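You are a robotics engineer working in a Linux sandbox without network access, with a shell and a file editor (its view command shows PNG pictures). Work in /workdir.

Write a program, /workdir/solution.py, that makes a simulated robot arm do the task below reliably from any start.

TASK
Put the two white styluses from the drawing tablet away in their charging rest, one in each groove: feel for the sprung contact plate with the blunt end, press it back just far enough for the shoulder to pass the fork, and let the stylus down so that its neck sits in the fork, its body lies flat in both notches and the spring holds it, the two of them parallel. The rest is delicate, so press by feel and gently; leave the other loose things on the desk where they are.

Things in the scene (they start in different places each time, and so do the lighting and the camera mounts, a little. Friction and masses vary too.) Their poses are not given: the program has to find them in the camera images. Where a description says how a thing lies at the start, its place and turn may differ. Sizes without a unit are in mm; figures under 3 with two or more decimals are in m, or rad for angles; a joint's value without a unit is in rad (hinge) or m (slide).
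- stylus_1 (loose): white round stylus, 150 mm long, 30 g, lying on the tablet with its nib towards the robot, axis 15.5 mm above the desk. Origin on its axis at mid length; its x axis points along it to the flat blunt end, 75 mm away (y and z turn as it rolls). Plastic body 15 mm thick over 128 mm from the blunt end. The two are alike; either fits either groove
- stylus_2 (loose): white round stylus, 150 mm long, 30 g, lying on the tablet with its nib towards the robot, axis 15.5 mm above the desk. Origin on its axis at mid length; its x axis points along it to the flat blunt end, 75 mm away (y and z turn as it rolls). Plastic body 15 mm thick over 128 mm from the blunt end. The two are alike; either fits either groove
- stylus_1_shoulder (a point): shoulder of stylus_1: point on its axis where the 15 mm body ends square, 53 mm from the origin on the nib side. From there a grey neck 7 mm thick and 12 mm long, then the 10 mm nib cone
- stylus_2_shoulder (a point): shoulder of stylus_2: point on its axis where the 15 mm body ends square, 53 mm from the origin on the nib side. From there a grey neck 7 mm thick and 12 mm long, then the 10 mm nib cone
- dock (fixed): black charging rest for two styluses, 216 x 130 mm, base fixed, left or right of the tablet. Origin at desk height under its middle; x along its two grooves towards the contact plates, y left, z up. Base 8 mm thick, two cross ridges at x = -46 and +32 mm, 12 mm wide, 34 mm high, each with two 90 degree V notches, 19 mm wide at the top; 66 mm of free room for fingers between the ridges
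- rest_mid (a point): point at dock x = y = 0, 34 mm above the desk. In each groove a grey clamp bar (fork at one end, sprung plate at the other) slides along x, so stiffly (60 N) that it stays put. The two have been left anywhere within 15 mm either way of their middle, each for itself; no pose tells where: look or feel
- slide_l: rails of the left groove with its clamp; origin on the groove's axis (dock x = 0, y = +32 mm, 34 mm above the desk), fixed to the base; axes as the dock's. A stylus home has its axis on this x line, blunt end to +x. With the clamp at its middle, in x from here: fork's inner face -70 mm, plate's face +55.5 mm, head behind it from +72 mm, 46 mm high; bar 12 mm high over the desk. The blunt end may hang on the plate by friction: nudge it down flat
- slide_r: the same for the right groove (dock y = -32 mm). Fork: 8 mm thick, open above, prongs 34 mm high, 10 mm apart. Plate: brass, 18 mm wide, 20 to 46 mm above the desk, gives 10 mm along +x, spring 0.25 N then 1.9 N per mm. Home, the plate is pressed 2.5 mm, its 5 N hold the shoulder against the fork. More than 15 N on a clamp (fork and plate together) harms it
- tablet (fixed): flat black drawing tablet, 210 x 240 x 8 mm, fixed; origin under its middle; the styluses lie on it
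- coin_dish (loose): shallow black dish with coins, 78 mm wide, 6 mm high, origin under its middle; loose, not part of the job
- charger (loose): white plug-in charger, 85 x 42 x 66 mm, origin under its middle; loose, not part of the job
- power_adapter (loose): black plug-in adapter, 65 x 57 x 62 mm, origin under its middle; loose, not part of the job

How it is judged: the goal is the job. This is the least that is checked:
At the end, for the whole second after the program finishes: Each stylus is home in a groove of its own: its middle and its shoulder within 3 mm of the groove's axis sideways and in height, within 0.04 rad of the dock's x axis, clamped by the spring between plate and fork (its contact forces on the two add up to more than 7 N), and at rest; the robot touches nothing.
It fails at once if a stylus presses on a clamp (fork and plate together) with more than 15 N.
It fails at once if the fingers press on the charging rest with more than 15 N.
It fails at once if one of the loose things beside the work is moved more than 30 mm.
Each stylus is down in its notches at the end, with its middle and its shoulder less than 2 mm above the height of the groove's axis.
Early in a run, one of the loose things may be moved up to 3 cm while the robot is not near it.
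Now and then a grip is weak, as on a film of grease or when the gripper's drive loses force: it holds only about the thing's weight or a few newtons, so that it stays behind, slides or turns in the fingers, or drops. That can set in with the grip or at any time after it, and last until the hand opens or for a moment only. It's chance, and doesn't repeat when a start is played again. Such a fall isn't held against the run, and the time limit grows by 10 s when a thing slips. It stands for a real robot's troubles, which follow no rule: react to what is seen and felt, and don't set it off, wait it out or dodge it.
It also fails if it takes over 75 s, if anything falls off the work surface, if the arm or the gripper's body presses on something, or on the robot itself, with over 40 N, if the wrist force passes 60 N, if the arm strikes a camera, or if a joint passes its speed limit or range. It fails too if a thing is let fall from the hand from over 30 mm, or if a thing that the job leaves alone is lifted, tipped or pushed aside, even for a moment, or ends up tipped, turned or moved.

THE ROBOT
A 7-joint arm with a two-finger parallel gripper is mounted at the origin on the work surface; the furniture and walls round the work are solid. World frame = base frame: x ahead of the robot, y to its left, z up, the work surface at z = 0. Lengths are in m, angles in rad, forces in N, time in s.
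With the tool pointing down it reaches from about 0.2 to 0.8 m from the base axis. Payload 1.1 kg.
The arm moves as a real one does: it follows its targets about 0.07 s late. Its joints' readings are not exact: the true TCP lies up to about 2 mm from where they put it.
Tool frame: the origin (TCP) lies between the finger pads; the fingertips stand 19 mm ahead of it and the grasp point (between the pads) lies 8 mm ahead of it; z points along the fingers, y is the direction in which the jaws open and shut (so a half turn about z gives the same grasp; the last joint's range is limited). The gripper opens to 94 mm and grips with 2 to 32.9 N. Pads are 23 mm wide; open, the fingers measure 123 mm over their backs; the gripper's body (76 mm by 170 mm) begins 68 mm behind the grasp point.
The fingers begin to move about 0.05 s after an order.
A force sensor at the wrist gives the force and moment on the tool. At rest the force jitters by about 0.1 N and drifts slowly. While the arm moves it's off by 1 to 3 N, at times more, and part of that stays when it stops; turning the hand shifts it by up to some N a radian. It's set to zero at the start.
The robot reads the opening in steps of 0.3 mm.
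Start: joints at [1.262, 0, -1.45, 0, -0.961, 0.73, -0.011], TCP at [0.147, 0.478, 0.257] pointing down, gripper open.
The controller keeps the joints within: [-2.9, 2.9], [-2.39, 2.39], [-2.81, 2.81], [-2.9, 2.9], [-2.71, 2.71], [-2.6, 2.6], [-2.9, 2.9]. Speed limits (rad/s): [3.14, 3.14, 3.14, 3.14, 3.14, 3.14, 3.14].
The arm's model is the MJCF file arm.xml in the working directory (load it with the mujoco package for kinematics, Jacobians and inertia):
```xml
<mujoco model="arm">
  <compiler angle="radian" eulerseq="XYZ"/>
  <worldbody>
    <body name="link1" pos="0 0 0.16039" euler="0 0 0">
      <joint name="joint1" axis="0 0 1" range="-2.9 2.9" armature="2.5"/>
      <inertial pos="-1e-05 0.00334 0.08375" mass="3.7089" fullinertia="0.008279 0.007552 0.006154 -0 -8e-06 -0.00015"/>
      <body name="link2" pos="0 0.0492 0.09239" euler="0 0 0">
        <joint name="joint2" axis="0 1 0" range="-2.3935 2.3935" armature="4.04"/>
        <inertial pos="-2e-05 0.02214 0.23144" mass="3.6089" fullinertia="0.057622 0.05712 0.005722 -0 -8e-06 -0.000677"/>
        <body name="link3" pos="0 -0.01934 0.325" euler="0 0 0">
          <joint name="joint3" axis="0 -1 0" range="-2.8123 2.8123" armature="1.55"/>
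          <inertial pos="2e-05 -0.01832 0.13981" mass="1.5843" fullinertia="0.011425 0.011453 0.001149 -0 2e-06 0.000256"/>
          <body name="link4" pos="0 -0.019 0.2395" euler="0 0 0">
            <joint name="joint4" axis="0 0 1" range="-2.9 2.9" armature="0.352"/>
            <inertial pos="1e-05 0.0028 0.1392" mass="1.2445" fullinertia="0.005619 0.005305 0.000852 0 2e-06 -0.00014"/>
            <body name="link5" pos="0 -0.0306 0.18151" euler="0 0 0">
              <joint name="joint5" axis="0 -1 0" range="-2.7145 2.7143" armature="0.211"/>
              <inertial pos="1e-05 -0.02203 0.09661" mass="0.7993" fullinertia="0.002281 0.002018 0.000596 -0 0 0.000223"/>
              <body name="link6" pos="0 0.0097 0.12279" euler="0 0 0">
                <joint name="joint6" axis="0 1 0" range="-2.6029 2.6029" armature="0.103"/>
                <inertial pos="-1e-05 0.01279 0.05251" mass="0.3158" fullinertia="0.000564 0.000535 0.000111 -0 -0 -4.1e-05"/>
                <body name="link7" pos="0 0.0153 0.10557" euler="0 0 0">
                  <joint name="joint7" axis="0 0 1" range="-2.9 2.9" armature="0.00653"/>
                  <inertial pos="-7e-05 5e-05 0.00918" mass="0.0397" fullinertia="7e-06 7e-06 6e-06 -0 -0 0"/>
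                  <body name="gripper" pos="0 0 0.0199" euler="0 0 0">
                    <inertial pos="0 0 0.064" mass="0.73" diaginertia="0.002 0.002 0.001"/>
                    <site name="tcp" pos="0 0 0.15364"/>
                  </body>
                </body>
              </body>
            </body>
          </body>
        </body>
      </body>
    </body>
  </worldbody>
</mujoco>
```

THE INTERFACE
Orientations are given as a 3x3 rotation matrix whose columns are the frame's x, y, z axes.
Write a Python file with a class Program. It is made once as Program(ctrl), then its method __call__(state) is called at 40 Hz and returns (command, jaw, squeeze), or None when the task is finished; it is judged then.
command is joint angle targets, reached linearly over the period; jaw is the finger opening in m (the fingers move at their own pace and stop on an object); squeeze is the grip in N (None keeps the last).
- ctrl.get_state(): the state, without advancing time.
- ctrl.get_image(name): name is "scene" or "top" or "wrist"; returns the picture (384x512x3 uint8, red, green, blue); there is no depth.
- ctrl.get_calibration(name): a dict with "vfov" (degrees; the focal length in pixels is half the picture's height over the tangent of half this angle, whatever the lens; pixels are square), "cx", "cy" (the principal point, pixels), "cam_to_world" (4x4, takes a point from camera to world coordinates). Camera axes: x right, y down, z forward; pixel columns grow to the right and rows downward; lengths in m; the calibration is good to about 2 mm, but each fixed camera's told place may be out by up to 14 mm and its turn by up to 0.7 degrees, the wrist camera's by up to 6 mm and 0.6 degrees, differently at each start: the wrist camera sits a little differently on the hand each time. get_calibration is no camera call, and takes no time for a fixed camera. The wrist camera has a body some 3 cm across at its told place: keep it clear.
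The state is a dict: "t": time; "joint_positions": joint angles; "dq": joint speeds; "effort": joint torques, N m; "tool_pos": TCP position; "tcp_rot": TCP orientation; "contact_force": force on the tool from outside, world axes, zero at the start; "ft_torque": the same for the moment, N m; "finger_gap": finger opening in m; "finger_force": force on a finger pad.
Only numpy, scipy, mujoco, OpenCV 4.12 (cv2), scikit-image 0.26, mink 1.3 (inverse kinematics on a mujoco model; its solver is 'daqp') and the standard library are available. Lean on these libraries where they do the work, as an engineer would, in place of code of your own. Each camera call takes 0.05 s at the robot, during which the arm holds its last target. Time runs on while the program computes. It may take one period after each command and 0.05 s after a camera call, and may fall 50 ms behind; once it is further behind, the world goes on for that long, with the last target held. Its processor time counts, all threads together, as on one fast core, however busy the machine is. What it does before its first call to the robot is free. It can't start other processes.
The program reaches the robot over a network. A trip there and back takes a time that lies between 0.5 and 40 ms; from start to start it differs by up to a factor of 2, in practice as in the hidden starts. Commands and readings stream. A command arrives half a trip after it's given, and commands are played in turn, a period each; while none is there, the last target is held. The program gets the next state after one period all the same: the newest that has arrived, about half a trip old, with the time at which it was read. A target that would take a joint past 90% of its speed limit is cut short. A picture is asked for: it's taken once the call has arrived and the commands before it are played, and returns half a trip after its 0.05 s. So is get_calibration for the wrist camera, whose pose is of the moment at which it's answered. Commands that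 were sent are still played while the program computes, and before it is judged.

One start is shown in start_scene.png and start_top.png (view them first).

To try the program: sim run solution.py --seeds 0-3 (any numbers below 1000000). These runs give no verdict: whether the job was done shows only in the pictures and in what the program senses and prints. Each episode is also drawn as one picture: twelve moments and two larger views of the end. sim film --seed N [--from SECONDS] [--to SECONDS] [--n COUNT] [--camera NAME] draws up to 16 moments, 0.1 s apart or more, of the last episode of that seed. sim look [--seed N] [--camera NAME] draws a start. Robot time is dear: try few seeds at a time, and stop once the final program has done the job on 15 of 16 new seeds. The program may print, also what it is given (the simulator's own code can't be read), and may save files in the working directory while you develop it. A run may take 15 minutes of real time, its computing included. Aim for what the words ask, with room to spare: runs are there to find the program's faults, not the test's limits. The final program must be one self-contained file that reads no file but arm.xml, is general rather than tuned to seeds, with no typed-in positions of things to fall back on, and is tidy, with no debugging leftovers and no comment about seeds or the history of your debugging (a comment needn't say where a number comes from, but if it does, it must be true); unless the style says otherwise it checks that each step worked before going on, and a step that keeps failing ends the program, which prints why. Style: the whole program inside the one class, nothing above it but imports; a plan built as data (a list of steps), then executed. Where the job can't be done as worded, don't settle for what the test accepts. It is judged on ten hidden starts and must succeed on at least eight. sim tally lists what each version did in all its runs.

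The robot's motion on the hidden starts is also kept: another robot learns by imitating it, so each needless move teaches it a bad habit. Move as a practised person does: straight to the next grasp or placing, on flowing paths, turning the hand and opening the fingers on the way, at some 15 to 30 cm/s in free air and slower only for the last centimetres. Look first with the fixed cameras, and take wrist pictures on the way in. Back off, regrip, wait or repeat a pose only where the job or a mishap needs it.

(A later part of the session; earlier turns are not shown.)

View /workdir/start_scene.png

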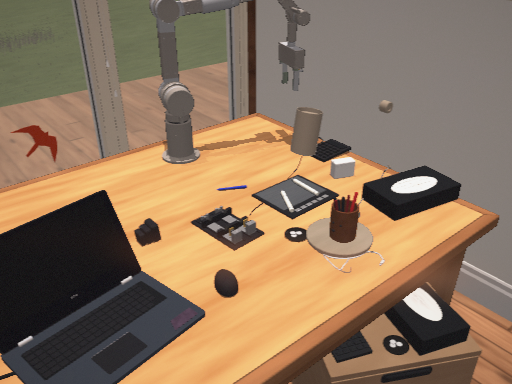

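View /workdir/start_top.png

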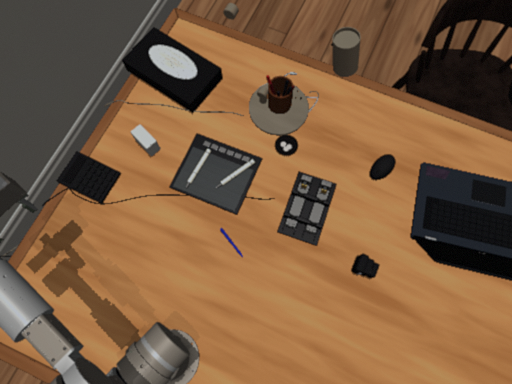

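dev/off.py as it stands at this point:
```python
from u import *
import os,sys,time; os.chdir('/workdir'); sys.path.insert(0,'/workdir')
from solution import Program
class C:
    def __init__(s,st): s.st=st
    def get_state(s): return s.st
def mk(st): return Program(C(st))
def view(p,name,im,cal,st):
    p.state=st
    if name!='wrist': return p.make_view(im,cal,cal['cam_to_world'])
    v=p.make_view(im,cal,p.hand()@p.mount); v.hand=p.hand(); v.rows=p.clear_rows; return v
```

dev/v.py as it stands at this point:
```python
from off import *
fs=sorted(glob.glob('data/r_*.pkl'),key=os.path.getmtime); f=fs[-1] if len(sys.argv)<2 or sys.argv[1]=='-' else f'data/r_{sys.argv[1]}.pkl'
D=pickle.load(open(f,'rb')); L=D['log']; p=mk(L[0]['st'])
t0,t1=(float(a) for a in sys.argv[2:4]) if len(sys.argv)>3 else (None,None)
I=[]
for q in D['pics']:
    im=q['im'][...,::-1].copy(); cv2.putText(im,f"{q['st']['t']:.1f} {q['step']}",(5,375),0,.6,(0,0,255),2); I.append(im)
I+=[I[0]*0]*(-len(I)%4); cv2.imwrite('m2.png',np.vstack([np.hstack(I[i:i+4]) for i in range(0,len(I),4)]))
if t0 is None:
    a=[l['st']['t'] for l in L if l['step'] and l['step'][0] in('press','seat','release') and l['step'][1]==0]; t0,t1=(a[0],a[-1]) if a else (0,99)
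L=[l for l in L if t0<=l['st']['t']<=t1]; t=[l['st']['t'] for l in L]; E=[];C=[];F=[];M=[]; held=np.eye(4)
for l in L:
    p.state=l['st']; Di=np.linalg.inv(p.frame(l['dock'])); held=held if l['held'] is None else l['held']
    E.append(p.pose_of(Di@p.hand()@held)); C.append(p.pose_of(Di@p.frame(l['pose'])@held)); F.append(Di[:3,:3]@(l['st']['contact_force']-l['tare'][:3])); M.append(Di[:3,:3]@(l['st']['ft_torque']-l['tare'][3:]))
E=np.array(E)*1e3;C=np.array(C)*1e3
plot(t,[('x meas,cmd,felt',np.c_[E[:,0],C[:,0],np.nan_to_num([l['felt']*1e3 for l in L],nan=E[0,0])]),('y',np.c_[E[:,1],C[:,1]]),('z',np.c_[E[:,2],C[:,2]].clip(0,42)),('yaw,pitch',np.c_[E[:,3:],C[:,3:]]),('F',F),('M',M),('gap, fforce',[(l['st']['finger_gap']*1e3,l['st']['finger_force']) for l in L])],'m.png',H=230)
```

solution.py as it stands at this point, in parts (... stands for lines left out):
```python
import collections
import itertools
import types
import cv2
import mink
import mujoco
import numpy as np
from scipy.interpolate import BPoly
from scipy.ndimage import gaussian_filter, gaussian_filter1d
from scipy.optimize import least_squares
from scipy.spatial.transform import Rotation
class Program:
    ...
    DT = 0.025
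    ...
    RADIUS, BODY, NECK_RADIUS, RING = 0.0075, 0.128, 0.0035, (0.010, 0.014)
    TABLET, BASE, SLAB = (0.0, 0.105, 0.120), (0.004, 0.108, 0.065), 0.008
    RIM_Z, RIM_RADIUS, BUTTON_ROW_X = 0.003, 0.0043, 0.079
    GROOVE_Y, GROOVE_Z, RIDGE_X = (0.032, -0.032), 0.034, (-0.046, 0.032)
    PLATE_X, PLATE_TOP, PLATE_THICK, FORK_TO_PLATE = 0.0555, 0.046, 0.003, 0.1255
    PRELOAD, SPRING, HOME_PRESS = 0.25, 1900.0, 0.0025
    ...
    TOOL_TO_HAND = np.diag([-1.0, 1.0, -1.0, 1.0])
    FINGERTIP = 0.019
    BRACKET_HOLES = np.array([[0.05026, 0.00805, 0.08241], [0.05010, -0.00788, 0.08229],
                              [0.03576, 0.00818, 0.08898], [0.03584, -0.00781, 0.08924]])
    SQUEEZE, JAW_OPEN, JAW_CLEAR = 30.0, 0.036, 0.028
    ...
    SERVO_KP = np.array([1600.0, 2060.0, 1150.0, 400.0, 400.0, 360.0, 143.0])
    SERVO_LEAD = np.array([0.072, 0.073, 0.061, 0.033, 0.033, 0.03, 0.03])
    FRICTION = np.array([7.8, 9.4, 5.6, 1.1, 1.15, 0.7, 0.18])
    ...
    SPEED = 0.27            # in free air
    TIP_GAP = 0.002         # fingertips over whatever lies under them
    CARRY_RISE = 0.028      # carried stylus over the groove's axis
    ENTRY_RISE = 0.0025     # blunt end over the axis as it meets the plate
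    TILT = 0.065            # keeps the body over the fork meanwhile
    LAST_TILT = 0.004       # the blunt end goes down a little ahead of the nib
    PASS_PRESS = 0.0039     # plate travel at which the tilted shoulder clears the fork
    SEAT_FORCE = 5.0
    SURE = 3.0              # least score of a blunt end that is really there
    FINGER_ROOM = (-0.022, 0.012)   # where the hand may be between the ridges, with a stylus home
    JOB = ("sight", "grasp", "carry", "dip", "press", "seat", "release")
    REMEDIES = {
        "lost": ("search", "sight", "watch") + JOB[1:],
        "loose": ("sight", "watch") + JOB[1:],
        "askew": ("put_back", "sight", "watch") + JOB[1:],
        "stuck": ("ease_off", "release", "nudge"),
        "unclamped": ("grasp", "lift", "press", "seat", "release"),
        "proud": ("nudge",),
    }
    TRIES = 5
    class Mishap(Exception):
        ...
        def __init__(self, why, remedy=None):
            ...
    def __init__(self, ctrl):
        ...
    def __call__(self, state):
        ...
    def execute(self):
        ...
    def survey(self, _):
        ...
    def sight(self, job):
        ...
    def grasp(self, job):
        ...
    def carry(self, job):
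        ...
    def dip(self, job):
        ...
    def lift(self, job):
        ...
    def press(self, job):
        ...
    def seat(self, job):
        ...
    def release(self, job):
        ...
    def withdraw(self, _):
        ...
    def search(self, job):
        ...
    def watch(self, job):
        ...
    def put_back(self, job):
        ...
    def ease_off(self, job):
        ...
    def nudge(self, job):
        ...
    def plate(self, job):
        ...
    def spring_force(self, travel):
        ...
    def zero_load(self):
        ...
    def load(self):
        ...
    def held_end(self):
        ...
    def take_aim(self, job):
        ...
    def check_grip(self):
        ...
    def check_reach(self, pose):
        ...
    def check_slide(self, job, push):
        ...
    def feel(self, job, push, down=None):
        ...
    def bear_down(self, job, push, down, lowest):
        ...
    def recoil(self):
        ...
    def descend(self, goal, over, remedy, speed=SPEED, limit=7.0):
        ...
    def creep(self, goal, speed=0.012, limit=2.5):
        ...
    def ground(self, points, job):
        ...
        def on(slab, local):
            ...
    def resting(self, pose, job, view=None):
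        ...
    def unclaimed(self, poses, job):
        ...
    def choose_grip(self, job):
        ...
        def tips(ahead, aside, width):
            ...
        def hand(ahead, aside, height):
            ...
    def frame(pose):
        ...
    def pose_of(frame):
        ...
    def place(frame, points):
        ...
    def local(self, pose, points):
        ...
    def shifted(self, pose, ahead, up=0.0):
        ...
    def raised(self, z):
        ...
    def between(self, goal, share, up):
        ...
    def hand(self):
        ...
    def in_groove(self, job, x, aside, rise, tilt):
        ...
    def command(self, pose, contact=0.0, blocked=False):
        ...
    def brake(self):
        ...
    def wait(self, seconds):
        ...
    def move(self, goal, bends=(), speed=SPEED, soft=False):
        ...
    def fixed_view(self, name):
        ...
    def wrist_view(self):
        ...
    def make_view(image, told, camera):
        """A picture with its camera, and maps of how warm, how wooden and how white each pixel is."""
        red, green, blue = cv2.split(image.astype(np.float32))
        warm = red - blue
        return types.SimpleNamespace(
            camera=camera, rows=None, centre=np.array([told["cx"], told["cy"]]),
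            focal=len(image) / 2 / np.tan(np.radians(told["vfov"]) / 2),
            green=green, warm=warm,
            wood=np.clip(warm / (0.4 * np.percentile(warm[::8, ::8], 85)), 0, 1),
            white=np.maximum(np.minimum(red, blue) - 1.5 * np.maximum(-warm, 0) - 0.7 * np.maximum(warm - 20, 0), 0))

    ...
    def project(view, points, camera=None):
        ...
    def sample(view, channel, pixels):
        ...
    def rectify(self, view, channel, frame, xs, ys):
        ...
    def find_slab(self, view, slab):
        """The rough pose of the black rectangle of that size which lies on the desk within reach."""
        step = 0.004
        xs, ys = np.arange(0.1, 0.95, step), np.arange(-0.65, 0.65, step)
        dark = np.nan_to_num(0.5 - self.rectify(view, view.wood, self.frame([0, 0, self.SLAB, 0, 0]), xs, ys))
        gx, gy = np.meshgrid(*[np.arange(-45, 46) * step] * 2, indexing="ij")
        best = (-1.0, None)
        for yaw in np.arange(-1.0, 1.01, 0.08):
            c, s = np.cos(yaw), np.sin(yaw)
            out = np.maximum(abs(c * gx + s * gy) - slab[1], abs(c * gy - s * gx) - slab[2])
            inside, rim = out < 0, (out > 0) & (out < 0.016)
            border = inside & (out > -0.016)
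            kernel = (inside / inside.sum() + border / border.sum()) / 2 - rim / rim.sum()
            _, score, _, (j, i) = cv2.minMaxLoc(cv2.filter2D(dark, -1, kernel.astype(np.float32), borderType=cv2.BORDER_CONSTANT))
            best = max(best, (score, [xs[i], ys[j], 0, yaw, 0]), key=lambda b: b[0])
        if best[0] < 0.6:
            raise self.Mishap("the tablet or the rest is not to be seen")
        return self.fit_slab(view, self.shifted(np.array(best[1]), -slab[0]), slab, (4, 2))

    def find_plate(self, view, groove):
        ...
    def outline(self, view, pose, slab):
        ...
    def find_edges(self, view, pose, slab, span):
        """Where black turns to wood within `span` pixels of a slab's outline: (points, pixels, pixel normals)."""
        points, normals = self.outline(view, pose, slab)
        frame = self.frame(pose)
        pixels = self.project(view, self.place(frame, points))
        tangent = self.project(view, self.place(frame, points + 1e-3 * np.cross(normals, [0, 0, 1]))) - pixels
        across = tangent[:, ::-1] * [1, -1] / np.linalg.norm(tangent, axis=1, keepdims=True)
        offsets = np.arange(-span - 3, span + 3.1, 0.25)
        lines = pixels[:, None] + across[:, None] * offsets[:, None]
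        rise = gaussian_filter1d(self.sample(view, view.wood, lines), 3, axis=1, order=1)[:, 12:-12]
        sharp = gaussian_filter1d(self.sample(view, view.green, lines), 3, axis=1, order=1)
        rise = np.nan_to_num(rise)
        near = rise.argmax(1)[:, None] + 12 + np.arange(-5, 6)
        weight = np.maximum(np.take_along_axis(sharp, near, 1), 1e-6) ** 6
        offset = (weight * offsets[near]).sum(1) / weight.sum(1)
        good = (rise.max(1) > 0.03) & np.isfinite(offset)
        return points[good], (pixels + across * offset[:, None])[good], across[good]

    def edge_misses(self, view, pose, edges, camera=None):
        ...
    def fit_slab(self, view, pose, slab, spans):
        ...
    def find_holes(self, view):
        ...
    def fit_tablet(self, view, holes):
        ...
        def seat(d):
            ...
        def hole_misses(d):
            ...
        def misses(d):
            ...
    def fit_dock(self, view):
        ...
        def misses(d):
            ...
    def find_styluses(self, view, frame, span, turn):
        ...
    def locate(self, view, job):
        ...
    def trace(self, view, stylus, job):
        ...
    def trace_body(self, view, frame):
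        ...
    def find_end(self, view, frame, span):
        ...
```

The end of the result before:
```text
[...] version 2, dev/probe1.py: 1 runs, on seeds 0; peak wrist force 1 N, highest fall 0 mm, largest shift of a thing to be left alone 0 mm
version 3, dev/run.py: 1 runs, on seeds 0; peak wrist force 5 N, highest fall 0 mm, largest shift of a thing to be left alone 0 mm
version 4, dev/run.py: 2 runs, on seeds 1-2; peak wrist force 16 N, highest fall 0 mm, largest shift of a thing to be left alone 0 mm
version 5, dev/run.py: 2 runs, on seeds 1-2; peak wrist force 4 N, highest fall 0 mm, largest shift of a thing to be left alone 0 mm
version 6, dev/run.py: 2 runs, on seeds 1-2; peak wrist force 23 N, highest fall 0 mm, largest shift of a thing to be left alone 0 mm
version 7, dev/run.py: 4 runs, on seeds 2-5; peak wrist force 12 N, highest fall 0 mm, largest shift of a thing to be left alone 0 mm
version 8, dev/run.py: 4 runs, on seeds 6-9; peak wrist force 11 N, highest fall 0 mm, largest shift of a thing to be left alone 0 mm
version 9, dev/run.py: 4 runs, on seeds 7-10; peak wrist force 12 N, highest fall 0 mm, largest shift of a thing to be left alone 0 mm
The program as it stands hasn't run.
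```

```bash
cd /workdir/dev; cat > w.py <<'E'
from off import *
fs=sorted(glob.glob('data/r_*.pkl'),key=os.path.getmtime)
seen=set();I=[]
for f in fs[::-1]:
    D=pickle.load(open(f,'rb')); q=D['pics'][0]
    if q['name']!='top': continue
    k=tuple(np.round(q['cal']['cam_to_world'],4).ravel())
    if k in seen: continue
    seen.add(k); im=q['im']; w=im[...,0].astype('f4')-im[...,2]; p85=np.percentile(w[::8,::8],85)
    a=im[...,::-1].copy(); cv2.putText(a,f'{f[7:11]} {p85:.0f}',(5,20),0,.7,(0,0,255),2)
    b=cv2.applyColorMap(np.clip(w/p85*200,0,255).astype('u1'),cv2.COLORMAP_JET)
    I.append(np.hstack([a,b]))
print(len(I)); I+=[I[0]*0]*(len(I)%2)
cv2.imwrite('m.png',np.vstack([np.hstack(I[i:i+2]) for i in range(0,len(I),2)]))
E
python w.py; sim look --help
```

View /workdir/m.png

```text
11
usage: sim look [-h] [--seed SEED] [--camera CAMERA]

options:
  -h, --help       show this help message and exit
  --seed SEED
  --camera CAMERA
```

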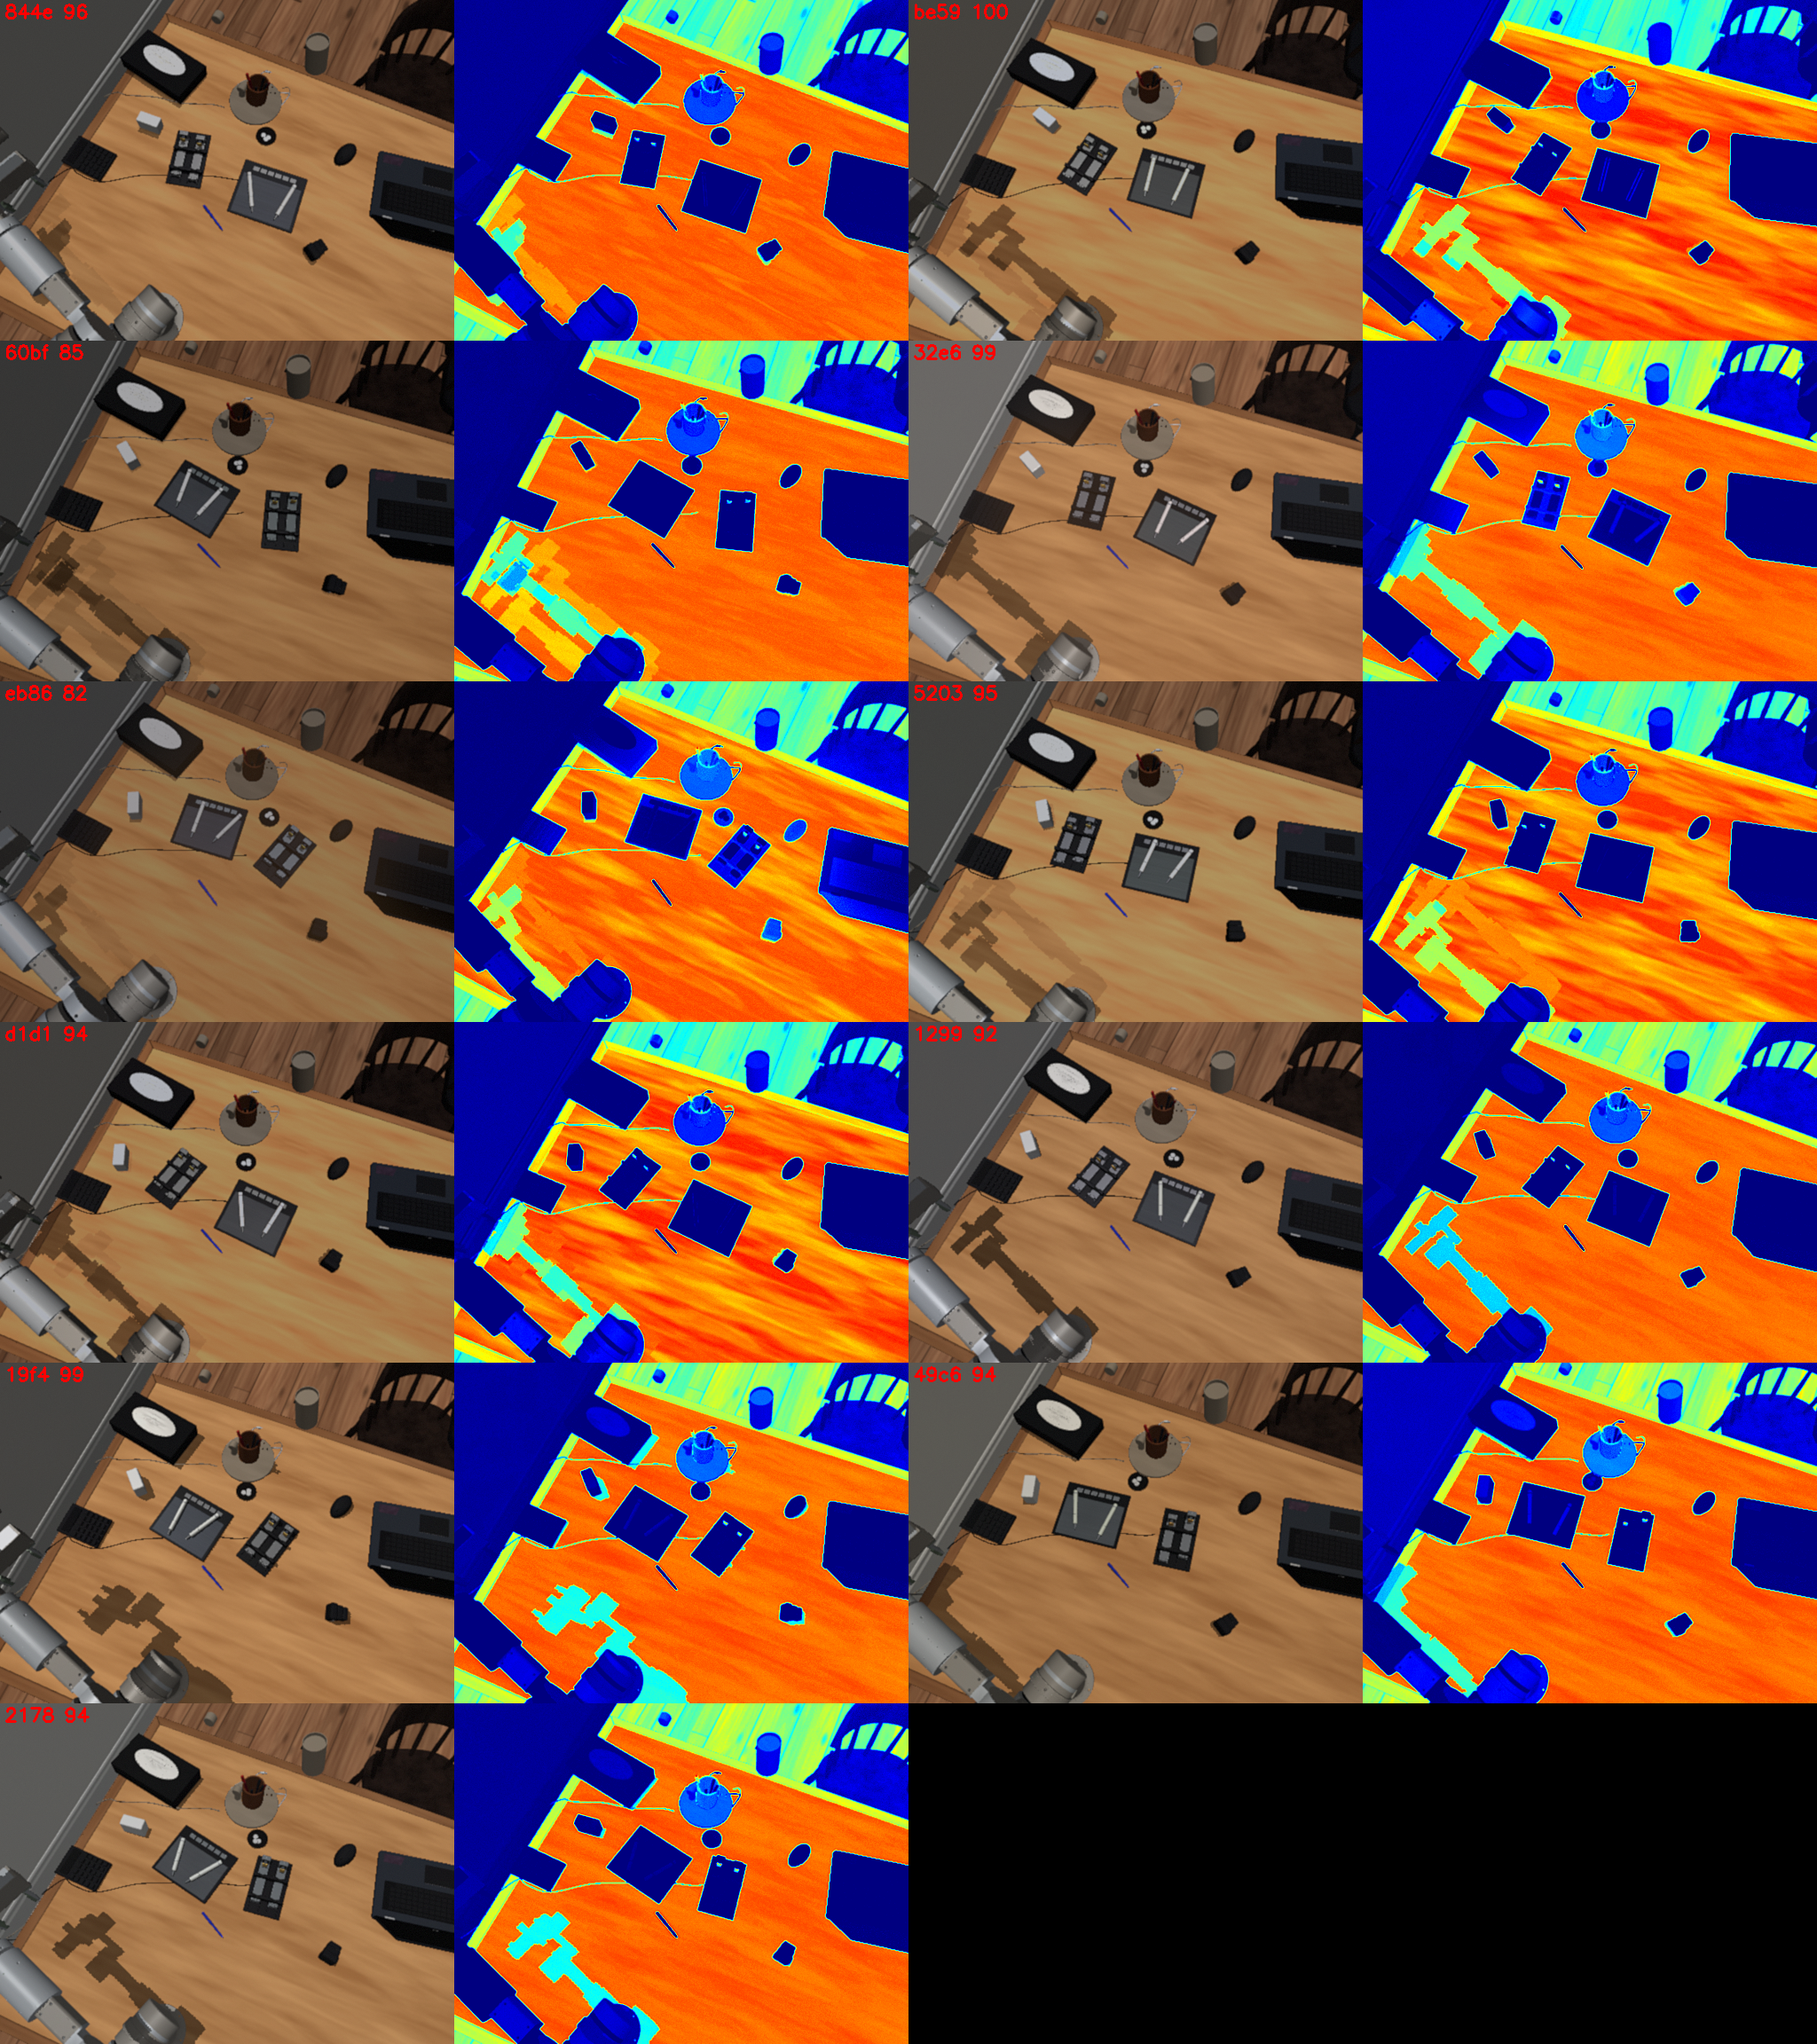

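```bash
cd /workdir; python - <<'E'
s=open('solution.py').read()
s=s.replace("wood=np.clip(warm / (0.4 * np.percentile(warm[::8, ::8], 85)), 0, 1),","wood=warm / np.percentile(warm[::8, ::8], 85),")
s=s.replace("""        dark = np.nan_to_num(0.5 - self.rectify(view, view.wood, self.frame([0, 0, self.SLAB, 0, 0]), xs, ys))
""","""        wood = self.rectify(view, view.wood, self.frame([0, 0, self.SLAB, 0, 0]), xs, ys)
        dark = np.nan_to_num(np.clip((0.55 - wood) / 0.4, -0.5, 0.5))
""")
s=s.replace("""        rise = gaussian_filter1d(self.sample(view, view.wood, lines), 3, axis=1, order=1)[:, 12:-12]
""","""        wood = self.sample(view, view.wood, lines)
        black = np.clip(np.median(np.nan_to_num(wood).min(1)), 0, 0.4)
        rise = gaussian_filter1d(np.clip((wood - black) / 0.4, 0, 1), 3, axis=1, order=1)[:, 12:-12]
""")
s=s.replace("if best[0] < 0.6:","if best[0] < 0.5:")
open('solution.py','w').write(s)
E
sim look --seed 1001 --camera top; ls -lt *.png | head -3; python -c "
import cv2,glob,os
f=max(glob.glob('/workdir/**/*.png',recursive=True),key=os.path.getmtime);print(f,cv2.imread(f).shape)"
```

```text
picture: /workdir/pics/look_7.png
-rw-r--r-- 1 agent agent 5362631 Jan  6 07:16 m.png
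-rw-r--r-- 1 agent agent 2041195 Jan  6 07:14 m2.png
-rw-r--r-- 1 agent agent  468281 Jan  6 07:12 m3.png
/workdir/pics/look_7.png (384, 512, 3)
```

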